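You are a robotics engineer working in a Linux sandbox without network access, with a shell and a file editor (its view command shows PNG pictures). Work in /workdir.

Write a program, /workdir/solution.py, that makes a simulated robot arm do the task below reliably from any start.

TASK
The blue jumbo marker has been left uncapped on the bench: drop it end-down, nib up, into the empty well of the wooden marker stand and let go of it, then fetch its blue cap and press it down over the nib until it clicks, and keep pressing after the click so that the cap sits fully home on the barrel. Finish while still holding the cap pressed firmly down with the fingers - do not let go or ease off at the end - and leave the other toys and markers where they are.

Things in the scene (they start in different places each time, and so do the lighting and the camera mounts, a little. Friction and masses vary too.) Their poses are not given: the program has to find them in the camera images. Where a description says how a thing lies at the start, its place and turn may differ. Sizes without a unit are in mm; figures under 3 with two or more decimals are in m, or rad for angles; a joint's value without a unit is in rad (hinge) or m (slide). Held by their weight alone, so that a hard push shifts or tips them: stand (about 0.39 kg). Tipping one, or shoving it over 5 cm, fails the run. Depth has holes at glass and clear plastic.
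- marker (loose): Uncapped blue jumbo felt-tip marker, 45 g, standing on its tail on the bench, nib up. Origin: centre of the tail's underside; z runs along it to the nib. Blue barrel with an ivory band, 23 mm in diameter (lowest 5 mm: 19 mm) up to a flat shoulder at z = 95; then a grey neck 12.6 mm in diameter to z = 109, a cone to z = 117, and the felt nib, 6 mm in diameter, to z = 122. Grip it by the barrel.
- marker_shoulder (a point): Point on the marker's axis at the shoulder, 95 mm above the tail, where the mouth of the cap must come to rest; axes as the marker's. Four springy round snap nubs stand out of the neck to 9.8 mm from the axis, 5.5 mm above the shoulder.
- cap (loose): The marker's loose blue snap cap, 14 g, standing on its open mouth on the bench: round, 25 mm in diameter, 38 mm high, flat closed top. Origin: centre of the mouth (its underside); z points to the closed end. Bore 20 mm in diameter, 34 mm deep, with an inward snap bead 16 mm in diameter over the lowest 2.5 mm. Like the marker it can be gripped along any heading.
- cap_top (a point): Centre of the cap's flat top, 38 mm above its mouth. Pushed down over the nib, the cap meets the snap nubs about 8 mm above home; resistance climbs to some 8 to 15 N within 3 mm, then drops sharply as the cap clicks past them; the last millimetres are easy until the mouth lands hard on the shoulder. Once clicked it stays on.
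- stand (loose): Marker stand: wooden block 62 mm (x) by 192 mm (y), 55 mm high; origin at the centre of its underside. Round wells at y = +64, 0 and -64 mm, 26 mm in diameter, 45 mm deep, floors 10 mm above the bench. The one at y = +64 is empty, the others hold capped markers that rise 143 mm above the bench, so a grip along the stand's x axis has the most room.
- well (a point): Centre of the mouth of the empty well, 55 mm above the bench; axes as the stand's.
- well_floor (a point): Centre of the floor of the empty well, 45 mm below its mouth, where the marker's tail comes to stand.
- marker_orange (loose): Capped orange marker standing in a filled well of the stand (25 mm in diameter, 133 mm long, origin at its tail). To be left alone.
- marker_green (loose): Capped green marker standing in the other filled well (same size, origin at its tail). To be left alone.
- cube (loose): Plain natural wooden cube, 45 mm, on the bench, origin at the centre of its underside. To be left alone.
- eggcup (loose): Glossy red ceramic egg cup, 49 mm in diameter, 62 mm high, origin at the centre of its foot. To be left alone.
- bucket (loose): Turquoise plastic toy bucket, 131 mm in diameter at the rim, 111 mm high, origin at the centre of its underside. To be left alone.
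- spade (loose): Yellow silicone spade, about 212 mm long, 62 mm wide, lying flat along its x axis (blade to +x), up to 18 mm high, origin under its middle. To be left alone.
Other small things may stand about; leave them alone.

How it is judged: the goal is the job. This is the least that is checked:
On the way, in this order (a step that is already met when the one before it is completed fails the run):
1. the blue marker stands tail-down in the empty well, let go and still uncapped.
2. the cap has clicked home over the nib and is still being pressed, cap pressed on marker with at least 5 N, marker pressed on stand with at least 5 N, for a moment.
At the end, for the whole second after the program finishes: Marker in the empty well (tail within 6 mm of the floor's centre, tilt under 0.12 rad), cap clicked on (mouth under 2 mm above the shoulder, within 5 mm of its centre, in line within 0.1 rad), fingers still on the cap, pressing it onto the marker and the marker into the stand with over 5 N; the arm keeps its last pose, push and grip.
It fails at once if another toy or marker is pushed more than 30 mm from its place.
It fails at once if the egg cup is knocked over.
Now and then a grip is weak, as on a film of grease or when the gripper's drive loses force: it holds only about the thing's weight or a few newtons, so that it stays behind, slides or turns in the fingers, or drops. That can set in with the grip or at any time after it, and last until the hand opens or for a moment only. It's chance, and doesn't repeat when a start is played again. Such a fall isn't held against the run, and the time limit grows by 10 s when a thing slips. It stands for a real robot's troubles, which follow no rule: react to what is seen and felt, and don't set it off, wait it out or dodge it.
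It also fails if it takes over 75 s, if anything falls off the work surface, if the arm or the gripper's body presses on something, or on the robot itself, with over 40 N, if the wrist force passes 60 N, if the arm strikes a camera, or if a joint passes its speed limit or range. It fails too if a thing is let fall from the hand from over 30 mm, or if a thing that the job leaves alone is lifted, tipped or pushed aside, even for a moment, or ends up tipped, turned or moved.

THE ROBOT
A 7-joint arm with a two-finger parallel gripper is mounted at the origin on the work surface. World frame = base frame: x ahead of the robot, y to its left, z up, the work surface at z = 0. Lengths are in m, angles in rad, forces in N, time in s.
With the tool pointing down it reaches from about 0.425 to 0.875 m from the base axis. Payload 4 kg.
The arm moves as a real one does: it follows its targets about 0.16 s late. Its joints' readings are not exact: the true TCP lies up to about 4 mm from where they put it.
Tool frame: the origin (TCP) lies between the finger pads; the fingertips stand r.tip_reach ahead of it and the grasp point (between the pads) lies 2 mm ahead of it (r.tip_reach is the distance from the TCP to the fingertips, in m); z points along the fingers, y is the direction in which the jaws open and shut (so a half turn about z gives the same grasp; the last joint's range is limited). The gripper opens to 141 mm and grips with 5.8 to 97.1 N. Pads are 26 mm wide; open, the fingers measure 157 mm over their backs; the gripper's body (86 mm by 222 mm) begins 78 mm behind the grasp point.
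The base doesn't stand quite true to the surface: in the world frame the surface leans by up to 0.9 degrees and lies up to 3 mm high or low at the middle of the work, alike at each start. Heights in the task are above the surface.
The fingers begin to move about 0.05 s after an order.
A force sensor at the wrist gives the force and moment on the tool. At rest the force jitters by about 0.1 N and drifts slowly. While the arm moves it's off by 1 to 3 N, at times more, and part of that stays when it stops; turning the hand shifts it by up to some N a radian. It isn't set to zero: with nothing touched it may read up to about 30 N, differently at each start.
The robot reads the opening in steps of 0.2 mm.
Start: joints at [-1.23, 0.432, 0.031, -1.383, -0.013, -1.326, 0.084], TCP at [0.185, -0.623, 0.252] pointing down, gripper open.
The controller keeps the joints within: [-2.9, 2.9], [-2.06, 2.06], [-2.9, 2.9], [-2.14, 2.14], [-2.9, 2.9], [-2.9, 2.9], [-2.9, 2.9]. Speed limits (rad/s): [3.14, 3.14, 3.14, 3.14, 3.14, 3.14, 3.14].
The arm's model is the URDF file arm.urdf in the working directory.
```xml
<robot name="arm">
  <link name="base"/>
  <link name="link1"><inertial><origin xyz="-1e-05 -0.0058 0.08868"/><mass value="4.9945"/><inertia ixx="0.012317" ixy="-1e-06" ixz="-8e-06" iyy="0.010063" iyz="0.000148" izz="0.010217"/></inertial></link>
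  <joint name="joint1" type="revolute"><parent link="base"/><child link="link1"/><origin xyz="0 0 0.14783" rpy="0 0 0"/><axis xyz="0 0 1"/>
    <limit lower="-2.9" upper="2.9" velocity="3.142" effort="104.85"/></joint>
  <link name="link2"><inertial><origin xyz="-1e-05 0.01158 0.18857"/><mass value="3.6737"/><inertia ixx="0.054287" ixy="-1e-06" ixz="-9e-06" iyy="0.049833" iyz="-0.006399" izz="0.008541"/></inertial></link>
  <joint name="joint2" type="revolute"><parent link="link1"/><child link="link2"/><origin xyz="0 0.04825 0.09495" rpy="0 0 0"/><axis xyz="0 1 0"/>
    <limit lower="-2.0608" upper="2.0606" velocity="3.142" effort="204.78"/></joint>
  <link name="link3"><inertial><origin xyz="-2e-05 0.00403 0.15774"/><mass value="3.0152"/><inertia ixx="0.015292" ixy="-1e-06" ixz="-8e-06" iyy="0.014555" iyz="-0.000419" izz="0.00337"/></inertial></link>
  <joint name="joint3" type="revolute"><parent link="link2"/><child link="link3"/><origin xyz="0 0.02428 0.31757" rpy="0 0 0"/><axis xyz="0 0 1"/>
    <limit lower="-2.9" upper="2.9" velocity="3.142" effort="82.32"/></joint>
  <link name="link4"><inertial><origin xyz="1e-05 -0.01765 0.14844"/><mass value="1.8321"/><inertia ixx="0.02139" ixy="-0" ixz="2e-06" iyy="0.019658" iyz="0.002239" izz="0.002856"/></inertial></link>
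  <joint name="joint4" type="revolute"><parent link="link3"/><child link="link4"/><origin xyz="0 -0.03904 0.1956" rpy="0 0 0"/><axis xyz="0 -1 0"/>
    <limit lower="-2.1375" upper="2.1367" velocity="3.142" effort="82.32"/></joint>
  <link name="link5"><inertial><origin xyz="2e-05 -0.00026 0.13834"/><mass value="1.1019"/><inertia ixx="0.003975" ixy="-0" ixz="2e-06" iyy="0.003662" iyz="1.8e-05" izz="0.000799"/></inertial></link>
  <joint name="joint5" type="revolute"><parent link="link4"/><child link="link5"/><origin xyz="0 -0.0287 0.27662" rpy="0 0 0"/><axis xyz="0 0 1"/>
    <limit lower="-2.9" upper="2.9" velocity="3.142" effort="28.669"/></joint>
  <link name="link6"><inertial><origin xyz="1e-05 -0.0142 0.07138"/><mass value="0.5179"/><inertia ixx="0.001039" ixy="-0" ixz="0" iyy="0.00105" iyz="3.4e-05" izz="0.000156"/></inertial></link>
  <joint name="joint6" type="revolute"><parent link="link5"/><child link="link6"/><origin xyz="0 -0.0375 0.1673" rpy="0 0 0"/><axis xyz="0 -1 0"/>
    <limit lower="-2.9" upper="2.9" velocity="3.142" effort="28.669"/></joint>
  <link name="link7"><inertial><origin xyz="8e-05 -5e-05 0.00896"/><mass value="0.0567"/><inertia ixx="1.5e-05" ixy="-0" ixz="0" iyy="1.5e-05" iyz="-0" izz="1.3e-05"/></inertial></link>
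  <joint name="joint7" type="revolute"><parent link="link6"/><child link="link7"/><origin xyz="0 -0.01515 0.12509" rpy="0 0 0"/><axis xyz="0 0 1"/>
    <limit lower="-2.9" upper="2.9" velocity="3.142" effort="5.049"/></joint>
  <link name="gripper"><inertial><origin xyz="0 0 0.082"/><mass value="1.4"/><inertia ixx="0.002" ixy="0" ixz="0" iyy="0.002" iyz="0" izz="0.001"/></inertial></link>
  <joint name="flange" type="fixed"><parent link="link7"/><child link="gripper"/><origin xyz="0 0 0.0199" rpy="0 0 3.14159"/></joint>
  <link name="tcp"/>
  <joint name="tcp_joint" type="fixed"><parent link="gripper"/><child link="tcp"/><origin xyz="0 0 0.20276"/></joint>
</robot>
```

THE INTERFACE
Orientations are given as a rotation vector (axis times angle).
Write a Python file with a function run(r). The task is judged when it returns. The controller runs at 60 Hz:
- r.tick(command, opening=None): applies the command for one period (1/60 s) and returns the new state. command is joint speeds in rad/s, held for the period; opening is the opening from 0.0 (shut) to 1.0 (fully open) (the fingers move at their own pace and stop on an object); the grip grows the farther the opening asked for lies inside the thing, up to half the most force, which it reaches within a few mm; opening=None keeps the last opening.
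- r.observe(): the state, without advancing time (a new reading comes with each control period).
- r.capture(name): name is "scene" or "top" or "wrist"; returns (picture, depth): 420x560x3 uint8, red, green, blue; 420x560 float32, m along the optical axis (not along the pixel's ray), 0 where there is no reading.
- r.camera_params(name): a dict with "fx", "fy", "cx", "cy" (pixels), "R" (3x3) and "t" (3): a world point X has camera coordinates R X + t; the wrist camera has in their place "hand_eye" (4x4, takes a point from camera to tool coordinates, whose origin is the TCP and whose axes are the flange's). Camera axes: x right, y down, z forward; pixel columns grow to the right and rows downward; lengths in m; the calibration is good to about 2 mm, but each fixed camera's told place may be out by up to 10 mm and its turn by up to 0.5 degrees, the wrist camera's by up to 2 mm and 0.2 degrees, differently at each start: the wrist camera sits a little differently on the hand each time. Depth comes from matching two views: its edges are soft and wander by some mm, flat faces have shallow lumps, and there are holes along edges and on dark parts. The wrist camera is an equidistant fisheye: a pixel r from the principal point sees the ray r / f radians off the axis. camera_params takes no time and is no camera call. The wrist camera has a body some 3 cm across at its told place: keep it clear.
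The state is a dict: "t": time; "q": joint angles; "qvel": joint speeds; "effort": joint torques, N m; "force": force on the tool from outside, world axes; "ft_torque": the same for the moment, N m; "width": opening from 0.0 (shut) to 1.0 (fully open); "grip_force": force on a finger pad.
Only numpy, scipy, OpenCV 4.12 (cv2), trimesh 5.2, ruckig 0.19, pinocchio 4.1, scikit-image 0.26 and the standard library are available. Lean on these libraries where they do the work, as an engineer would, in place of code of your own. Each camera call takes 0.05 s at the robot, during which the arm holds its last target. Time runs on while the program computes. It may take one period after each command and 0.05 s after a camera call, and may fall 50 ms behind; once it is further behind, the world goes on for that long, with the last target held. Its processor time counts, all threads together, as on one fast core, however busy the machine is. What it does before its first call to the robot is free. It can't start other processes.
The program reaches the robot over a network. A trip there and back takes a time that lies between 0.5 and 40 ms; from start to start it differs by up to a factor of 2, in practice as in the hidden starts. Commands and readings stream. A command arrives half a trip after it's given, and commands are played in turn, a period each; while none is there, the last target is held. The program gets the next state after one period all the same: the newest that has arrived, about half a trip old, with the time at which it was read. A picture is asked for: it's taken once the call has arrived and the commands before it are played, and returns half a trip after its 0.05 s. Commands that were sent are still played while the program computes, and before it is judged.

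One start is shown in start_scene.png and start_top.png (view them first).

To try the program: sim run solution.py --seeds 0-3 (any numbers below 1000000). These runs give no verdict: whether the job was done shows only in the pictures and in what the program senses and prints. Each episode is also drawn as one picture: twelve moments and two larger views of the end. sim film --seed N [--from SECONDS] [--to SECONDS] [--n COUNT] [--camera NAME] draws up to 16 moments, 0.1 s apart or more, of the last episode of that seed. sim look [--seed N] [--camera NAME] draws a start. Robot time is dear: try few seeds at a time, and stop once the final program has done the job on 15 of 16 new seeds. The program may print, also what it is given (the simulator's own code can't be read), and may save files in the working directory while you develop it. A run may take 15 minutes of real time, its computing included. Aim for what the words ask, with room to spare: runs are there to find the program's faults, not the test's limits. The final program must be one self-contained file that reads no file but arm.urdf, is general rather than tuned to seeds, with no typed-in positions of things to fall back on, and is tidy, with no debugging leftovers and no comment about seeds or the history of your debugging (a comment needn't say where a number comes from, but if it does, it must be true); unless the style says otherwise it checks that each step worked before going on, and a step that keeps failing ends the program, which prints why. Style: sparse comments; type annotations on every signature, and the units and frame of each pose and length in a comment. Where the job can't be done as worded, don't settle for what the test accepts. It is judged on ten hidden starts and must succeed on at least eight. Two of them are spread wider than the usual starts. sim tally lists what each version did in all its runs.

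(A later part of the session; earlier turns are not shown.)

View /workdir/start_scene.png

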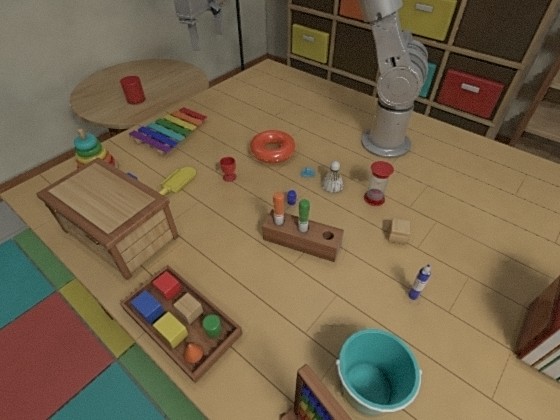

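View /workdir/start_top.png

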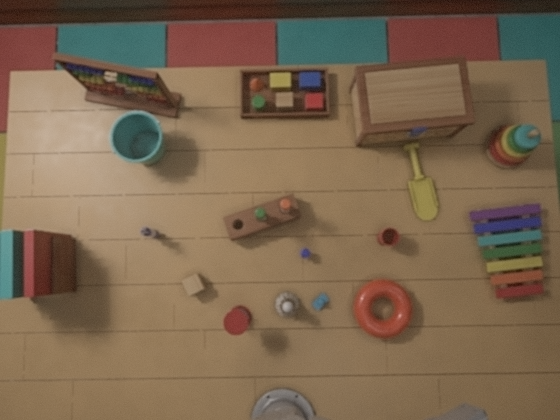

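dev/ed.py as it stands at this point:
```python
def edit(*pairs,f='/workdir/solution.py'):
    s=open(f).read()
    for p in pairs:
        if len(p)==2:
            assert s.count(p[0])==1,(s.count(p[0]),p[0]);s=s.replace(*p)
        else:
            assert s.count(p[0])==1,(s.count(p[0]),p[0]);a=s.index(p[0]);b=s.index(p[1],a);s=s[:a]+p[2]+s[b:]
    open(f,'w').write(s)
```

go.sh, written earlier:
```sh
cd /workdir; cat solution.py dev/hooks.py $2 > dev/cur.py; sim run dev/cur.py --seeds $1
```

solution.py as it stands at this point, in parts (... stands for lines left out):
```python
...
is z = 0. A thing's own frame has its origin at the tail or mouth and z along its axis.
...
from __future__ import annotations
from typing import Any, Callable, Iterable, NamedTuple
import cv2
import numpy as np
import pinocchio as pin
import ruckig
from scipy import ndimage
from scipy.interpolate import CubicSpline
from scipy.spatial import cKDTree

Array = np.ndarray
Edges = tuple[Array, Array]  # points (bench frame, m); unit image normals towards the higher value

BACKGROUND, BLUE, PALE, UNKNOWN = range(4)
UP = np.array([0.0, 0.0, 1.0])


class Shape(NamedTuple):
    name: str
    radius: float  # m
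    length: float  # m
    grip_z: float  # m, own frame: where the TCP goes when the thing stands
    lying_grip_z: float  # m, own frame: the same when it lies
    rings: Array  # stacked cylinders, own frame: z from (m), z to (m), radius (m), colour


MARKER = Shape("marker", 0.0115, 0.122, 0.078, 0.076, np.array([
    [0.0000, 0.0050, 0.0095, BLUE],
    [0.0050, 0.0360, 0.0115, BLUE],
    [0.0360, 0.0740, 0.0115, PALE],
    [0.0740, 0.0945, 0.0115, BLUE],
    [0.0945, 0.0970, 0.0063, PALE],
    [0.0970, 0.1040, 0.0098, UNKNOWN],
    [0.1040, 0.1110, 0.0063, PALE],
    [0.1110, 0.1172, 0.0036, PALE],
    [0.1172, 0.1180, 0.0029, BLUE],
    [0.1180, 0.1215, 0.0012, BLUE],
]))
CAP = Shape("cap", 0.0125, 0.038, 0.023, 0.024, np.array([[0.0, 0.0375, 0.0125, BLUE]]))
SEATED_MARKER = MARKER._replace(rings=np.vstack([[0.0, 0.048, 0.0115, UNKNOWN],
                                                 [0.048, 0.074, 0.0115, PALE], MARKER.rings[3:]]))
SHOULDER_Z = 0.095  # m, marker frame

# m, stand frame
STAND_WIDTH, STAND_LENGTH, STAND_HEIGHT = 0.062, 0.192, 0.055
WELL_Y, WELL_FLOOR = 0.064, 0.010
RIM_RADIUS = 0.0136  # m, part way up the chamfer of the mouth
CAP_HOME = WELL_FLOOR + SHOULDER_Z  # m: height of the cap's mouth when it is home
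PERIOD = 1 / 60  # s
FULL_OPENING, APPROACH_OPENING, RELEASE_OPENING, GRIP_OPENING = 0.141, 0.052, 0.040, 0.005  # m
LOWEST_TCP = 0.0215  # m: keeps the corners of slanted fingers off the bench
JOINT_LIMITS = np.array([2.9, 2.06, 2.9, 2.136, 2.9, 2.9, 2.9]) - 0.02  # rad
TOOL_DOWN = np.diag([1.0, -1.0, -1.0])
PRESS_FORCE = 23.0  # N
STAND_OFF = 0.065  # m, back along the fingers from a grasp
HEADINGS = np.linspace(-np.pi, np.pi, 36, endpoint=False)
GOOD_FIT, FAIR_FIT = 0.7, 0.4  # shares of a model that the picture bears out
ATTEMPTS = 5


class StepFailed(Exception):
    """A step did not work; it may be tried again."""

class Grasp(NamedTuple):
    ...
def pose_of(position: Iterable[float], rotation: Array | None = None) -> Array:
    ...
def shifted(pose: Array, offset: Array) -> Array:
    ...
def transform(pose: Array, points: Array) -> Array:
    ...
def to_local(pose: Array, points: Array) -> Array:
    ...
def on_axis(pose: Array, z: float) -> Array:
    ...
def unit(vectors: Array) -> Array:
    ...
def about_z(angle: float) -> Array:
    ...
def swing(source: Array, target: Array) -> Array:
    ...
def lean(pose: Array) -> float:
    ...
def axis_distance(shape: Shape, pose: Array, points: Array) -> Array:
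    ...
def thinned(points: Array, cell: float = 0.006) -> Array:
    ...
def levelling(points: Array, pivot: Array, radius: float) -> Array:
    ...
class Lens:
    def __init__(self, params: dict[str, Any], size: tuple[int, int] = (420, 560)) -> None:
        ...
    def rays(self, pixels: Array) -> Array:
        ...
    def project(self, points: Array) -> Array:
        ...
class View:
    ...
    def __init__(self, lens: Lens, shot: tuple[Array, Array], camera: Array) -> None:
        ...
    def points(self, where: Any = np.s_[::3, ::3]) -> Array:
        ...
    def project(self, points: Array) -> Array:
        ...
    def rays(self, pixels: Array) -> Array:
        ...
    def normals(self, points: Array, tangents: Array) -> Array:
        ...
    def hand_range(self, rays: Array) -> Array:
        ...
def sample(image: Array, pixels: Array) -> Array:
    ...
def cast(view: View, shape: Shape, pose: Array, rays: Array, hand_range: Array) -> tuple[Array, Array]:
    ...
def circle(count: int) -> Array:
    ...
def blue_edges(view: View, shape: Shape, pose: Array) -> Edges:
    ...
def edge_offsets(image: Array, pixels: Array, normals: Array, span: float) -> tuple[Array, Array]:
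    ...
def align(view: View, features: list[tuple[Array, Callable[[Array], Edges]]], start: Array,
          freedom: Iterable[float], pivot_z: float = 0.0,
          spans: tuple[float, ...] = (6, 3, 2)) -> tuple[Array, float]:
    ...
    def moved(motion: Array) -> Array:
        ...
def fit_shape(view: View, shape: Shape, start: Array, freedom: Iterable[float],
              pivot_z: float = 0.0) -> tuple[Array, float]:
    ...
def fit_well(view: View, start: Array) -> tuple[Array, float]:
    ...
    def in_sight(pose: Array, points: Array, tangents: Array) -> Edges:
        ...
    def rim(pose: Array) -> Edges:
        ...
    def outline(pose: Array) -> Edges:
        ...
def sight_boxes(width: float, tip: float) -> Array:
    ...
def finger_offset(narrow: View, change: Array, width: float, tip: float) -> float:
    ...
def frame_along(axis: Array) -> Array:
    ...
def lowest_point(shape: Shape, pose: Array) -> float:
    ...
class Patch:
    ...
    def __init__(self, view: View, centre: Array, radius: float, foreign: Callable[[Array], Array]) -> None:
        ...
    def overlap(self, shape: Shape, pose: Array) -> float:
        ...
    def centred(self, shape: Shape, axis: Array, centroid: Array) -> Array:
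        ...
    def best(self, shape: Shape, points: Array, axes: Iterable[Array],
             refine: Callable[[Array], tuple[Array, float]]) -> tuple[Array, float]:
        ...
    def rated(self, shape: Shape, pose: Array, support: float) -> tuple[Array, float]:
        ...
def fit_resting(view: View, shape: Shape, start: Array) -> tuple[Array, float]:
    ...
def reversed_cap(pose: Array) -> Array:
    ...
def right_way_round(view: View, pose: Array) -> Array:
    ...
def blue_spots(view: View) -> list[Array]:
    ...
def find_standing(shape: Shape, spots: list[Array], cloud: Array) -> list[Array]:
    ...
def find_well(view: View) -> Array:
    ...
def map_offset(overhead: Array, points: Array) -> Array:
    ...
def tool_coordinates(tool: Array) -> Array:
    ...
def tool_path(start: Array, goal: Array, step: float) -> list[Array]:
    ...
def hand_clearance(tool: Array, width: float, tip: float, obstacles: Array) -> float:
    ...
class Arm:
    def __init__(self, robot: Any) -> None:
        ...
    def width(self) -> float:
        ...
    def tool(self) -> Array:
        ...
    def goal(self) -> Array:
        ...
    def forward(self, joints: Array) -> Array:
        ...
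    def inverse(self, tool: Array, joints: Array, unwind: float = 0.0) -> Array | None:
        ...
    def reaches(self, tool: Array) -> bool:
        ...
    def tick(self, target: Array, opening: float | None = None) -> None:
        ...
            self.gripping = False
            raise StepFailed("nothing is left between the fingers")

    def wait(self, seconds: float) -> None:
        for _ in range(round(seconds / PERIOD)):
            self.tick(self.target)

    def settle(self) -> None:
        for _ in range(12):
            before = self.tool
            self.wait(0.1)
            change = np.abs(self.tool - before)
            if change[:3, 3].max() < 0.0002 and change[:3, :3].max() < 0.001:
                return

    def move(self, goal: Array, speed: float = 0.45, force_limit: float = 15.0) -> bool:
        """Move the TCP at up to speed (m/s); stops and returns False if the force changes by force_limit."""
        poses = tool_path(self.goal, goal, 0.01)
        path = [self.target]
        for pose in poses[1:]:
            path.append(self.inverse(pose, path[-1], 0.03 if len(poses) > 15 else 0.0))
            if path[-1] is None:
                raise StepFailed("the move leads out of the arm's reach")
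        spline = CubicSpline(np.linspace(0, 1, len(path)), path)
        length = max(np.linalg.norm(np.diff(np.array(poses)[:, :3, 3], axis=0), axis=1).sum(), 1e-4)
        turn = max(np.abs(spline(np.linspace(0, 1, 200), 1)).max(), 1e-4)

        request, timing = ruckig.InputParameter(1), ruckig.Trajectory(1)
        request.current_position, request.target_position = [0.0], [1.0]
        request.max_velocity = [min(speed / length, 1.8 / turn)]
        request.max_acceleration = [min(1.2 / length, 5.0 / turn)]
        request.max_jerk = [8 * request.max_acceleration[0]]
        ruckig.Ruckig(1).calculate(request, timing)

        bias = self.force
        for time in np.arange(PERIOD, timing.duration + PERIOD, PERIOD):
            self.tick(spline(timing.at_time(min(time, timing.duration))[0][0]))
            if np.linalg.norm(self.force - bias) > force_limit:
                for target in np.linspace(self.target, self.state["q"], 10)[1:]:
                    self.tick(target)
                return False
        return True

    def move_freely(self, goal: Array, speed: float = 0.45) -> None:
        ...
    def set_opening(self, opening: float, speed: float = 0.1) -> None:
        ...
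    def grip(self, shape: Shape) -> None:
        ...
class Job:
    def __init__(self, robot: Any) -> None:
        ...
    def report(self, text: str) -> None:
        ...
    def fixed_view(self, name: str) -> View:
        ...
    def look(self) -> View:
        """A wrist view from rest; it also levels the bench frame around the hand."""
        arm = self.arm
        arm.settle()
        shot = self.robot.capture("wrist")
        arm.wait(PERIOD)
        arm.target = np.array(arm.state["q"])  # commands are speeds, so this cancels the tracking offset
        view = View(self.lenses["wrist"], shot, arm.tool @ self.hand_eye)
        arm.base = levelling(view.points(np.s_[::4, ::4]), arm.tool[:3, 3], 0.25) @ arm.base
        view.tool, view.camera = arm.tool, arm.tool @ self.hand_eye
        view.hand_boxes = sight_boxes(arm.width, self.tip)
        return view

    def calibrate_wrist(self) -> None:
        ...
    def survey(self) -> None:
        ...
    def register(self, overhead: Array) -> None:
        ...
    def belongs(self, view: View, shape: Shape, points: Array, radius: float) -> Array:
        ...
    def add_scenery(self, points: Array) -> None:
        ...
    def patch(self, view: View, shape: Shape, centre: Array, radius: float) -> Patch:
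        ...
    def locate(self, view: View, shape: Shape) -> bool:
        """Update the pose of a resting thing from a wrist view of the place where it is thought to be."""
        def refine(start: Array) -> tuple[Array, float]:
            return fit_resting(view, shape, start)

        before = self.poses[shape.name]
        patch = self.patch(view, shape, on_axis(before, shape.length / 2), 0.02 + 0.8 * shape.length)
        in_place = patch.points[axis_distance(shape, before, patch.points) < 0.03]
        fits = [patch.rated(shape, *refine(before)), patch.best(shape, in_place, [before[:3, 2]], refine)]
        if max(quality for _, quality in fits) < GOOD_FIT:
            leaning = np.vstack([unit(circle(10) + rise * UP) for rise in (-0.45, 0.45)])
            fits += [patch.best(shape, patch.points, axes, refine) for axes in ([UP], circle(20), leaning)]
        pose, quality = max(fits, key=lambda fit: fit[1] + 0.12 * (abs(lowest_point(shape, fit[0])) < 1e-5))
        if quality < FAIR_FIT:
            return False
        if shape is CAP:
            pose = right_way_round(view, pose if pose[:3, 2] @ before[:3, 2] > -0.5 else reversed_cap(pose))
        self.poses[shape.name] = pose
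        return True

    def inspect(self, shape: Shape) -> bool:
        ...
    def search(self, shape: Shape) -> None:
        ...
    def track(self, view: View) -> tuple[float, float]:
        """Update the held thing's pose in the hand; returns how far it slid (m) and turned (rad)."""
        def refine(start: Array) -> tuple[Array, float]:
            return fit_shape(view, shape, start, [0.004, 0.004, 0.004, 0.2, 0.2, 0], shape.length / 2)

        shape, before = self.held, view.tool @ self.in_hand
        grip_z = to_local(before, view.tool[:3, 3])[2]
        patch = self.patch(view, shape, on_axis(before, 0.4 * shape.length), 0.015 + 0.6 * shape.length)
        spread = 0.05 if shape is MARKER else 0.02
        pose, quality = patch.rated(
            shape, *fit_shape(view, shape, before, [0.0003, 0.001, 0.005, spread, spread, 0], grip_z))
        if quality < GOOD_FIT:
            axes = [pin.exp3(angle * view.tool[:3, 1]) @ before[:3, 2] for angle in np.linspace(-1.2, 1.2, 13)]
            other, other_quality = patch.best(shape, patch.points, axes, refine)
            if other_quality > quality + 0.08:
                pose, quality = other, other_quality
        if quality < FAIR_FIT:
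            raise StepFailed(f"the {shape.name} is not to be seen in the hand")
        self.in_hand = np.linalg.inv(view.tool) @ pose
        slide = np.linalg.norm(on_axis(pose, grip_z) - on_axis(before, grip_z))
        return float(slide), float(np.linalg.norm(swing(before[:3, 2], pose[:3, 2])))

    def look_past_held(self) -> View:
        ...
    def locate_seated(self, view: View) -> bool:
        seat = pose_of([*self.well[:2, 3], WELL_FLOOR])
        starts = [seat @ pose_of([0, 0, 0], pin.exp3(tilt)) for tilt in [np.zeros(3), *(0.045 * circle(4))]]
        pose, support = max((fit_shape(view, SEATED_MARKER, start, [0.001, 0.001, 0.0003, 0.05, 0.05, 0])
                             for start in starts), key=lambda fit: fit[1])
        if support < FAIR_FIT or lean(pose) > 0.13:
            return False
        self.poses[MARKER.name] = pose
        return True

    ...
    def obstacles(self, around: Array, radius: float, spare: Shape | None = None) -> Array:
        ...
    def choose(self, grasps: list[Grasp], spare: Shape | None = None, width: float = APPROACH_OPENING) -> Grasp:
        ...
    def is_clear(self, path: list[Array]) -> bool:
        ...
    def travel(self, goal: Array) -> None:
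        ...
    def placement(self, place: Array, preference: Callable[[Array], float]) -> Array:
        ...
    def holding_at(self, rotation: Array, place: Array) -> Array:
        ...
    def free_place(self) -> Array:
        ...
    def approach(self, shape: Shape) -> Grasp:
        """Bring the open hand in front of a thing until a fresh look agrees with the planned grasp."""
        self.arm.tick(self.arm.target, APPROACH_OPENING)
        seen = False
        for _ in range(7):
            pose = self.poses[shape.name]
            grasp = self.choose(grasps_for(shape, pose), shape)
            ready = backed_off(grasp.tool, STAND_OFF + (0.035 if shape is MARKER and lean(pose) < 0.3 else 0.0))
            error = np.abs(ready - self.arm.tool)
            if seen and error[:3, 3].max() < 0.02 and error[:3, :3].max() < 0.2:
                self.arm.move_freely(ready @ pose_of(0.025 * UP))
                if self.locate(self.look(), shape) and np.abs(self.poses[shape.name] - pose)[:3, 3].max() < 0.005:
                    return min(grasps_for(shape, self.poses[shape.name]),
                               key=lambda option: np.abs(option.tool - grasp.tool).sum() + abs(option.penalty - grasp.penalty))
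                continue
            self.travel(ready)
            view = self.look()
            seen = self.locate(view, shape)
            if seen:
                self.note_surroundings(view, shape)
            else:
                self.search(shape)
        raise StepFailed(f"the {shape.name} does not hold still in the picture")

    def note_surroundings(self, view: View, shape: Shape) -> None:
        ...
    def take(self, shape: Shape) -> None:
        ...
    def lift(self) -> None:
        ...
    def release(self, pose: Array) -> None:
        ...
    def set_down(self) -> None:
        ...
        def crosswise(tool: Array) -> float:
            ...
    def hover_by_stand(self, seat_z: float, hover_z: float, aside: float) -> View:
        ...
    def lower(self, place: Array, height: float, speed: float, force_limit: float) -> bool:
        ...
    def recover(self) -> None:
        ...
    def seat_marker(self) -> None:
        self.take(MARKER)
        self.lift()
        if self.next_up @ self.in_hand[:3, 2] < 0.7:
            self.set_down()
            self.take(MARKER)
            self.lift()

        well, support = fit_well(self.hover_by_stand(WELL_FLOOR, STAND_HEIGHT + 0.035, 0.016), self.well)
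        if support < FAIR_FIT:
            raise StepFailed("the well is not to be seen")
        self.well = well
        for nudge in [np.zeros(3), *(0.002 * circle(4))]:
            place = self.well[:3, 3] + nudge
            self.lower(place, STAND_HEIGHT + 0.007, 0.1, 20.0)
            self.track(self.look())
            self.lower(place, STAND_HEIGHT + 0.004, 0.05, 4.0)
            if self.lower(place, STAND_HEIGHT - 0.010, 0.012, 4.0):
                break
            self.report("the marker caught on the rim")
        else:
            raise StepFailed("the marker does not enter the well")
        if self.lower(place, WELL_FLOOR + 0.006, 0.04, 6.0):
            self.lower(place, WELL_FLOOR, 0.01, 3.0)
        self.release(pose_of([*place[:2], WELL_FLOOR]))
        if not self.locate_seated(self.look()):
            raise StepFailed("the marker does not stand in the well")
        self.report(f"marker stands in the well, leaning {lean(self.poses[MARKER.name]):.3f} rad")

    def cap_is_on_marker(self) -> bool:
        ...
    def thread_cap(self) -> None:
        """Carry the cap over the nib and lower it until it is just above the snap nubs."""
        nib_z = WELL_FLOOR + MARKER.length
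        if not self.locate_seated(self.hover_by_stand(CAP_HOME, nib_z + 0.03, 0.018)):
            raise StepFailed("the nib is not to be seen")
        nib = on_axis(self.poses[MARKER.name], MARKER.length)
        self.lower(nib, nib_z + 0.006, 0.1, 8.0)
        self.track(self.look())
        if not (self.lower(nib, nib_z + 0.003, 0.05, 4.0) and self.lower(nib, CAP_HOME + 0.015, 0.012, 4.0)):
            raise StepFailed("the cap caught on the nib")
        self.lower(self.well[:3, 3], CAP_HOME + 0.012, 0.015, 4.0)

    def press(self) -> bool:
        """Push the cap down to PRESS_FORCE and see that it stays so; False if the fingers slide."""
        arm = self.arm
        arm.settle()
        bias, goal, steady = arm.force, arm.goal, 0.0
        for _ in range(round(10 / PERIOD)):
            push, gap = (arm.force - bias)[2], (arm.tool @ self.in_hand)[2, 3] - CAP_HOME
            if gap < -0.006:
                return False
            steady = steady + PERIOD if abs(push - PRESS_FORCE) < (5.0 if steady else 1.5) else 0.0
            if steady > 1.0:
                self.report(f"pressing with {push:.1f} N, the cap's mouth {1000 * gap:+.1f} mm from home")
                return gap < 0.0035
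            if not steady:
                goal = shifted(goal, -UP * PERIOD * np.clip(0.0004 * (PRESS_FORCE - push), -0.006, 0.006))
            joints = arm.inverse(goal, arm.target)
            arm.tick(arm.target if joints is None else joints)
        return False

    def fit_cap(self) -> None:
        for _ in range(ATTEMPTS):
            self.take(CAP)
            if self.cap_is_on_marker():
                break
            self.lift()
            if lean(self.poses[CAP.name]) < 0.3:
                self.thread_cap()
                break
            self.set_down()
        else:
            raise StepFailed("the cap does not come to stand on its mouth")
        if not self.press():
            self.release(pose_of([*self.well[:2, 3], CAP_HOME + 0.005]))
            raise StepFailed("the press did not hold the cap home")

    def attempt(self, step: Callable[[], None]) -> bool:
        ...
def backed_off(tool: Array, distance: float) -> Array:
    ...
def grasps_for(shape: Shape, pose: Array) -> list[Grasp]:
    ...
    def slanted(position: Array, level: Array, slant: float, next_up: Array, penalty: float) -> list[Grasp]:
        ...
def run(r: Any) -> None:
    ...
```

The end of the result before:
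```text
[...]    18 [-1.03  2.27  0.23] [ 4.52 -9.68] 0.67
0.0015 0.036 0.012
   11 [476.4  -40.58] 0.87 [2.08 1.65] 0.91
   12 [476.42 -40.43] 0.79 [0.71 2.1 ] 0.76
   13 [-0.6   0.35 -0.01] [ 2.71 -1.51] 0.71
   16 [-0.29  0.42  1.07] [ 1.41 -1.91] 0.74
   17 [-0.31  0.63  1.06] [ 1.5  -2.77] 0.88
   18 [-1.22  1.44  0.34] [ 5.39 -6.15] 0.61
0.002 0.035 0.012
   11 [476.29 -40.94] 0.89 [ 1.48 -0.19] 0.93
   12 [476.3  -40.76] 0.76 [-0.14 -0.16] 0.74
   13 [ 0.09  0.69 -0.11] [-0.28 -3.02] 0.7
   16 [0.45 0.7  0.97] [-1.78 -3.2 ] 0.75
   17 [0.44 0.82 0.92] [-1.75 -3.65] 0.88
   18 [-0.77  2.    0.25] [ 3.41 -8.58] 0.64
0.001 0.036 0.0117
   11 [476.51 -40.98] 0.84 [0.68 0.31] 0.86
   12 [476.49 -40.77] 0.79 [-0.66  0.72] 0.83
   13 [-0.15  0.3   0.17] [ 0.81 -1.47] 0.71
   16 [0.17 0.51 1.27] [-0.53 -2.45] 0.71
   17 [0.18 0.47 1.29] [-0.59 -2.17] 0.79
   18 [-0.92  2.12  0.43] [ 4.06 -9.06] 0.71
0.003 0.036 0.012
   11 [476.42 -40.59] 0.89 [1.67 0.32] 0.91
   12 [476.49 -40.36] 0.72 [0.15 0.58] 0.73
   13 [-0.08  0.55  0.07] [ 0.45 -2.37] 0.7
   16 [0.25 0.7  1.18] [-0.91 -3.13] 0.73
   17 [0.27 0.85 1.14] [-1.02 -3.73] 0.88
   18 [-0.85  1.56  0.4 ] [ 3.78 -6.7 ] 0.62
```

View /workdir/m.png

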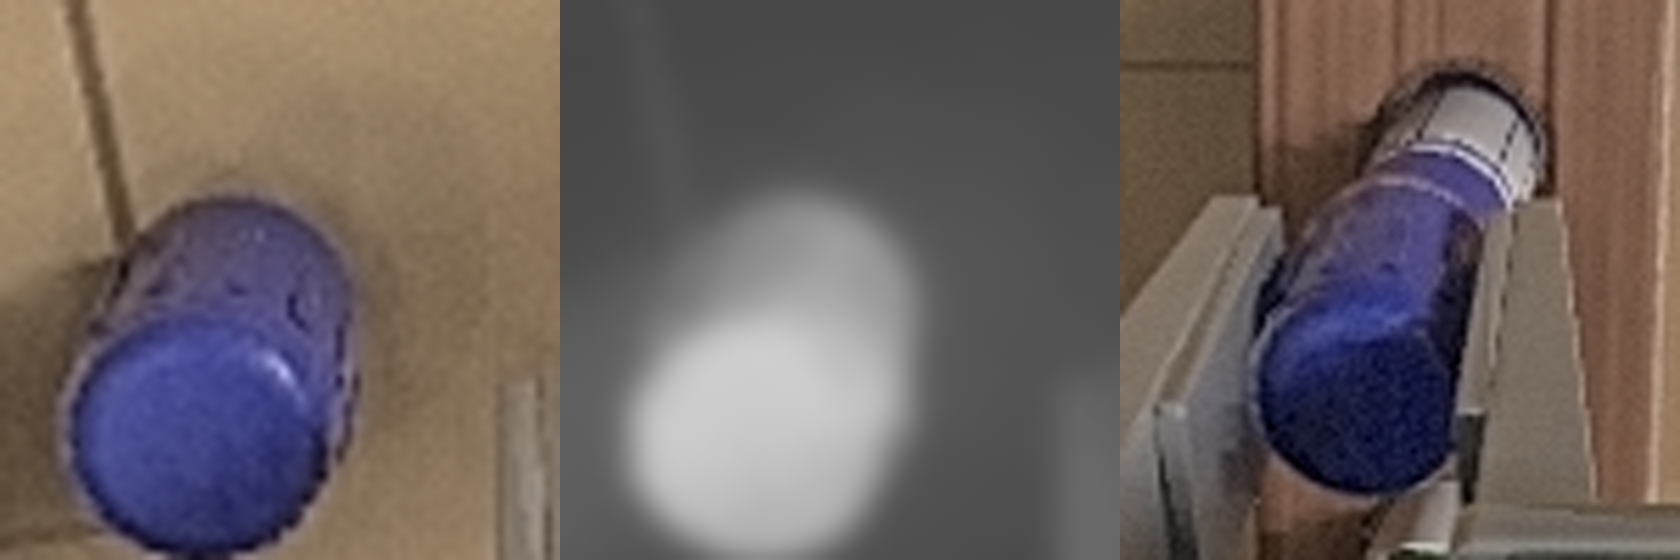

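```bash
cd /workdir; cat > dev/e1.py <<'E'
from ed import edit
edit(('np.array([[0.0, 0.0375, 0.0125, BLUE]]))','''np.array([
    [0.0010, 0.0355, 0.0118, BLUE],
    [0.0355, 0.0380, 0.0100, BLUE],
]))'''),
('# stacked cylinders, own frame:','# its look as stacked cylinders, own frame:'),
('= 0.7, 0.4 ','= 0.62, 0.42 '),
('''        def refine(start: Array) -> tuple[Array, float]:
            return fit_shape(view, shape, start, [0.004''','''        if quality < GOOD_FIT:
            axes''','''        def between_pads(pose: Array) -> Array:
            across = unit(np.cross(view.tool[:3, 1], pose[:3, 2]))
            off_centre = to_local(view.tool, on_axis(pose, grip_z))[1] * view.tool[:3, 1]
            return pose_of(pose[:3, 3] - off_centre, np.c_[across, np.cross(pose[:3, 2], across), pose[:3, 2]])

        def refine(start: Array) -> tuple[Array, float]:
            return fit_shape(view, shape, between_pads(start), [0.003, 0.0003, 0.005, skew, 0.15, 0], grip_z)

        shape, before = self.held, view.tool @ self.in_hand
        grip_z, skew = to_local(before, view.tool[:3, 3])[2], 0.03 if shape is MARKER else 0.0
        patch = self.patch(view, shape, on_axis(before, 0.4 * shape.length), 0.015 + 0.6 * shape.length)
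        freedom = [0.0002, 0.0003, 0.005, skew, 0.01 + skew, 0]
        pose, quality = patch.rated(shape, *fit_shape(view, shape, between_pads(before), freedom, grip_z))
'''),
('''        pose, support = max((fit_shape(view, SEATED''','''        if support < FAIR_FIT or lean''','''        fits = [fit_shape(view, SEATED_MARKER, start, [0.001, 0.001, 0.0003, 0.05, 0.05, 0]) for start in starts]
        nibs = sample(view.blueness, view.project(np.array([on_axis(pose, MARKER.length - 0.004) for pose, _ in fits])))
        pose, support = fits[np.argmax([support for _, support in fits] + 0.5 * nibs / max(nibs.max(), 20.0))]
'''),
('''        seen = False
        for _ in range(7):''','''        raise StepFailed(f"the {shape.name} does not hold''','''        grasp = self.choose(grasps_for(shape, self.poses[shape.name]), shape)
        for _ in range(6):
            over_nib = 0.025 if shape is MARKER and lean(self.poses[shape.name]) < 0.3 else 0.0
            self.travel(backed_off(grasp.tool, STAND_OFF + over_nib))
            view = self.look()
            seen = self.locate(view, shape)
            if seen:
                self.note_surroundings(view, shape)
            else:
                self.search(shape)
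            planned, grasp = grasp, self.choose(grasps_for(shape, self.poses[shape.name]), shape)
            change = np.abs(grasp.tool - planned.tool)
            if seen and change[:3, 3].max() < 0.006 and change[:3, :3].max() < 0.12:
                return grasp
'''),
('''    def settle(self) -> None:''','''    def move(''','''    def settle(self) -> None:
        """Wait for rest, then count on from the readings: commands are speeds, so this cancels any offset."""
        for _ in range(12):
            before = self.tool
            self.wait(0.1)
            change = np.abs(self.tool - before)
            if change[:3, 3].max() < 0.0002 and change[:3, :3].max() < 0.001:
                break
        self.target = np.array(self.state["q"])

'''),
('''        arm.target = np.array(arm.state["q"])  # commands are speeds, so this cancels the tracking offset
''',''),
('''        self.lower(nib, nib_z + 0.006''','''    def fit_cap''','''        self.lower(nib, nib_z + 0.006, 0.1, 8.0)
        self.arm.settle()
        if not (self.lower(nib, nib_z + 0.003, 0.05, 4.0) and self.lower(nib, CAP_HOME + 0.015, 0.02, 4.0)):
            raise StepFailed("the cap caught on the nib")
        self.lower(self.well[:3, 3], CAP_HOME + 0.011, 0.02, 4.0)

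    def press(self) -> bool:
        """Push the cap down to PRESS_FORCE and see that it stays so; False if the fingers slide."""
        arm = self.arm
        arm.settle()
        bias, goal, steady = arm.force, arm.goal, 0.0
        line = self.holding_at(goal[:3, :3], np.array([*self.well[:2, 3], CAP_HOME]))
        peak, click = 0.0, 0.0
        for _ in range(round(9 / PERIOD)):
            tool, push = arm.tool, (arm.force - bias)[2]
            gap, peak = (tool @ self.in_hand)[2, 3] - CAP_HOME, max(peak, push)
            if not click and peak > 5 and push < peak / 2:
                click = peak
            if gap < -0.006:
                return False
            steady = steady + PERIOD if abs(push - PRESS_FORCE) < (5.0 if steady else 1.5) else 0.0
            if steady > 0.8:
                felt = f"clicked at {click:.1f} N" if click else "no click felt"
                self.report(f"{felt}; pressing with {push:.1f} N, the cap's mouth {1000 * gap:+.1f} mm from home")
                return gap < 0.003
            if not steady:
                # The arm gives sideways under load, so it is steered back onto the line of the well.
                velocity = 2.5 * (line - tool)[:3, 3]
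                velocity[2] = np.clip(0.0006 * (push - PRESS_FORCE), -0.007, 0.007)
                spin = 2.0 * pin.log3(line[:3, :3] @ tool[:3, :3].T)
                goal = pose_of(goal[:3, 3] + PERIOD * velocity, pin.exp3(PERIOD * spin) @ goal[:3, :3])
            joints = arm.inverse(goal, arm.target)
            arm.tick(arm.target if joints is None else joints)
        return False

'''),
('STAND_HEIGHT - 0.010, 0.012, 4.0','STAND_HEIGHT - 0.014, 0.02, 4.0'),
('''                for target in np.linspace(self.target, self.state["q"], 10)[1:]:
                    self.tick(target)
                return False
        return True
''','''                self.unload()
                return False
        return True

    def unload(self) -> None:
        """Take the target back to where the arm is, so that it stops pushing."""
        for target in np.linspace(self.target, self.state["q"], 16)[1:]:
            self.tick(target)
'''),
('''        if not self.press():
''','''        if not self.press():
            self.arm.unload()
'''),
)
E
python dev/e1.py; sed -i 's/^VERBOSE=2/VERBOSE=1/' dev/hooks.py; time sh dev/go.sh 0,2,3,4 || true
```

```text
seed 0: ran (34.43 s, 0.9 s of it while the program computed)
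  peaks (forces smoothed over 0.04 s; joint_speed as a share of its limit): {'wrist_N': 22.61, 'joint_speed': 0.47}
  printed:
      1.2 s  wrist camera corrected by +0.6 mm
              well [663.7 -62.9] [-1.7 -0.7] 0.73
      5.2 s     #5 locate marker [ 405.4 -165.2    0. ] [  0.   0. 100.] False 0.24/0.26
      8.1 s     #9 locate marker [ 411.  -165.1   26.2] [  0.   0. 100.] False 0.28/0.17
      8.7 s     #10 locate marker [ 412.1 -163.3  -36.6] [  0.   0. 100.] False 0.26/0.05
     14.1 s     #17 locate marker [ 469.9 -507.6  -33.6] [  0.   0. 100.] False 0.20/0.06 0.27/0.08 0.14/0.05 0.13/0.36 0.18/0.35 0.15/0.35 0.17/0.30 0.31/0.35 0.35/0.37 0.29/0.36 0.27/0.36
     17.4 s  seat_marker: the marker is not to be found
     19.9 s     #21 locate marker [ 405.4 -165.2    0. ] [  0.   0. 100.] False 0.29/0.29
     22.8 s     #25 locate marker [ 401.3 -167.4   23.7] [10.  -5.  99.4] True 0.65/0.38
     23.7 s     #26 locate marker [ 398.7 -163.9   22.9] [13.6 -9.3 98.6] True 0.62/0.41
     27.4 s  seat_marker: the marker is not to be seen in the hand
     30.2 s  seat_marker: the marker is not to be seen in the hand
     32.4 s  seat_marker: the marker is not to be seen in the hand
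     33.0 s  seat_marker: the hand met something on its way
     33.0 s  giving up: seat_marker failed 5 times
    saved 1543
seed 2: ran (43.87 s, 0.88 s of it while the program computed)
  peaks (forces smoothed over 0.04 s; joint_speed as a share of its limit): {'wrist_N': 22.83, 'joint_speed': 0.32}
  printed:
      1.2 s  wrist camera corrected by +1.2 mm
              well [664.2  94.5] [ 0.1 -3.8] 0.67
      6.1 s     #5 locate marker [553.7 259.5   0. ] [  0.   0. 100.] True 0.46/0.45 0.44/0.27 0.44/0.27 0.14/0.18 0.11/0.06 0.03/0.10 0.13/0.11 0.25/0.19 0.42/0.17 0.25/0.16 0.18/0.16
     10.1 s     #6 track marker [555.  259.6   6.4] [ -2.    0.5 100. ] hand[ 1.4  0.6 82.8] [-1.5 -1.4] 0.85/0.65
     10.1 s  marker lifted; it slid 5.0 mm and turned 0.02 rad
     11.7 s  seat_marker: the marker slipped in the fingers
     13.4 s     #7 locate marker [557.9 261.1   0. ] [  0.   0. 100.] True 0.76/0.40
     17.1 s     #8 track marker [558.  261.1  11. ] [  0.2  -0.6 100. ] hand[ 0.3 -0.6 78.4] [-0.2  0.8] 0.83/0.71
     17.1 s  marker lifted; it slid 0.6 mm and turned 0.01 rad
     20.3 s     #9 track marker [648.6  90.7  91.3] [ -0.1  -0.1 100. ] hand[ 0.2 -0.7 78.6] [-0.2  0.9] 0.87/0.62
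              well [664.4  96.9] [0.1 2.5] 0.81
     21.3 s     #10 track marker [664.6  96.7  61.7] [ -0.1  -0.3 100. ] hand[ 0.4 -0.9 78.7] [-0.4  1.2] 0.77/0.62
     26.0 s     #11 seated marker [664.2  96.7  10. ] [ -0.3   0.4 100. ] True 
     26.0 s  marker stands in the well, leaning 0.005 rad
     29.2 s     #12 locate cap [480.8 -18.4   0. ] [  0.   0. 100.] True 0.86/0.83 0.86/0.83
     32.6 s     #13 track cap [481.  -18.3  11.7] [ -0.3  -0.3 100. ] hand[ 0.3  0.  22.8] [-0.5  0. ] 0.97/0.93
     32.6 s  cap lifted; it slid 0.2 mm and turned 0.00 rad
     35.6 s     #14 track cap [654.1  82.4 162. ] [ -0.1  -0.6 100. ] hand[ 0.5  0.1 23. ] [-1.  0.] 1.00/0.92
     35.6 s     #14 seated marker [664.8  96.2  10. ] [  1.   -0.4 100. ] True 
     42.5 s  clicked at 8.3 N; pressing with 22.9 N, the cap's mouth -0.0 mm from home
     42.5 s  done: the cap is home and held down
    saved 20827
seed 3: stopped at 46.43 s: the program stopped with an error, or used up its computing time (46.43 s, 1.56 s of it while the program computed)
  peaks (forces smoothed over 0.04 s; joint_speed as a share of its limit): {'wrist_N': 4.06, 'joint_speed': 0.37}
  printed:
    Traceback (most recent call last):
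      File "/workdir/dev/cur.py", line 1232, in run
        _pk.dump(_D,open(f'/workdir/data/r{k}.pkl','wb'));print('saved',k)
        ~~~~~~~~^^^^^^^^^^^^^^^^^^^^^^^^^^^^^^^^^^^^^^^^^
    OSError: [Errno 27] File too large
      1.2 s  wrist camera corrected by +1.4 mm
              well [655.3  90.3] [3.4 1.2] 0.87
      5.6 s     #5 locate marker [ 489.8 -325.1    0. ] [  0.   0. 100.] False 0.35/0.23
      8.6 s     #9 locate marker [ 501.4 -326.2   21.4] [  0.   0. 100.] False 0.11/0.00
      9.2 s     #10 locate marker [ 502.9 -324.3  -44.4] [  0.   0. 100.] False 0.24/0.05
     10.8 s     #11 locate marker [ 741.3 -347.9   46.5] [  0.   0. 100.] False 0.17/0.26
     13.8 s     #15 locate marker [ 746.8 -352.3   78.4] [  0.   0. 100.] False 0.13/0.15
     15.4 s     #16 locate marker [885.9 -96.7 -21.8] [  0.   0. 100.] False 0.00/0.14 0.00/0.09 0.18/0.11 0.12/0.17 0.02/0.17 0.01/0.18 0.14/0.22 0.23/0.35 0.18/0.36 0.14/0.34 0.14/0.32
     20.1 s     #20 locate marker [ 484.1 -541.8  -34.4] [  0.   0. 100.] False 0.21/0.07 0.17/0.08 0.16/0.05 0.26/0.28 0.15/0.28 0.19/0.30 0.17/0.26 0.29/0.30 0.28/0.28 0.26/0.26 0.27/0.25
     23.4 s  seat_marker: the marker is not to be found
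     26.7 s     #24 locate marker [ 489.8 -325.1    0. ] [  0.   0. 100.] False 0.38/0.24
     29.6 s     #28 locate marker [ 500.6 -325.2   23.2] [  0.   0. 100.] False 0.15/0.05
     30.5 s     #29 locate marker [ 502.8 -325.2  -42. ] [  0.   0. 100.] False 0.22/0.05
     34.3 s     #33 locate marker [874.2 -90.6 -23. ] [  0.   0. 100.] False 0.40/0.06 0.28/0.11 0.00/0.11 0.02/0.16 0.02/0.15 0.14/0.16 0.11/0.17 0.16/0.36 0.14/0.34 0.20/0.33 0.15/0.33
     39.0 s     #37 locate marker [ 484.2 -544.9  -35.9] [  0.   0. 100.] False 0.18/0.08 0.17/0.08 0.12/0.05 0.16/0.28 0.23/0.29 0.20/0.29 0.18/0.26 0.30/0.29 0.28/0.29 0.28/0.27 0.12/0.21
     41.8 s     #38 locate marker [ 746.9 -354.1   77.8] [  0.   0. 100.] False 0.10/0.06
     45.7 s  seat_marker: no hand pose there is both clear and within reach
     45.9 s  seat_marker: no hand pose there is both clear and within reach
     46.1 s  seat_marker: no hand pose there is both clear and within reach
     46.2 s  seat_marker: no hand pose there is both clear and within reach
     46.2 s  giving up: seat_marker failed 5 times
seed 4: ran (22.22 s, 0.84 s of it while the program computed)
  peaks (forces smoothed over 0.04 s; joint_speed as a share of its limit): {'wrist_N': 4.04, 'joint_speed': 0.3}
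  printed:
      1.2 s  wrist camera corrected by +1.3 mm
              well [595.4  99.6] [2.  7.1] 0.54
      5.8 s     #5 locate marker [453.4 187.1   0. ] [  0.   0. 100.] False 0.04/0.03
      8.8 s     #9 locate marker [466.3 196.8  34.4] [  0.   0. 100.] False 0.44/0.20
      9.6 s     #10 locate marker [467.4 203.7 -36.3] [  0.   0. 100.] False 0.23/0.03
     12.0 s     #11 locate marker [869.5 -93.8 -22.8] [  0.   0. 100.] False 0.14/0.05 0.16/0.10 0.16/0.13 0.05/0.18 0.02/0.17 0.06/0.15 0.08/0.16 0.17/0.35 0.14/0.33 0.16/0.36 0.13/0.30
     20.0 s  seat_marker: no hand pose there is both clear and within reach
     20.2 s  seat_marker: no hand pose there is both clear and within reach
     20.4 s  seat_marker: no hand pose there is both clear and within reach
     20.6 s  seat_marker: no hand pose there is both clear and within reach
     20.7 s  seat_marker: no hand pose there is both clear and within reach
     20.7 s  giving up: seat_marker failed 5 times
    saved 97933
seed 0 drawn, picture: /workdir/pics/film_9_0.png
seed 2 drawn, picture: /workdir/pics/film_9_2.png
seed 3 drawn, picture: /workdir/pics/film_9_3.png
seed 4 drawn, picture: /workdir/pics/film_9_4.png
4 run

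real	1m19.719s
user	0m0.036s
sys	0m0.002s
```

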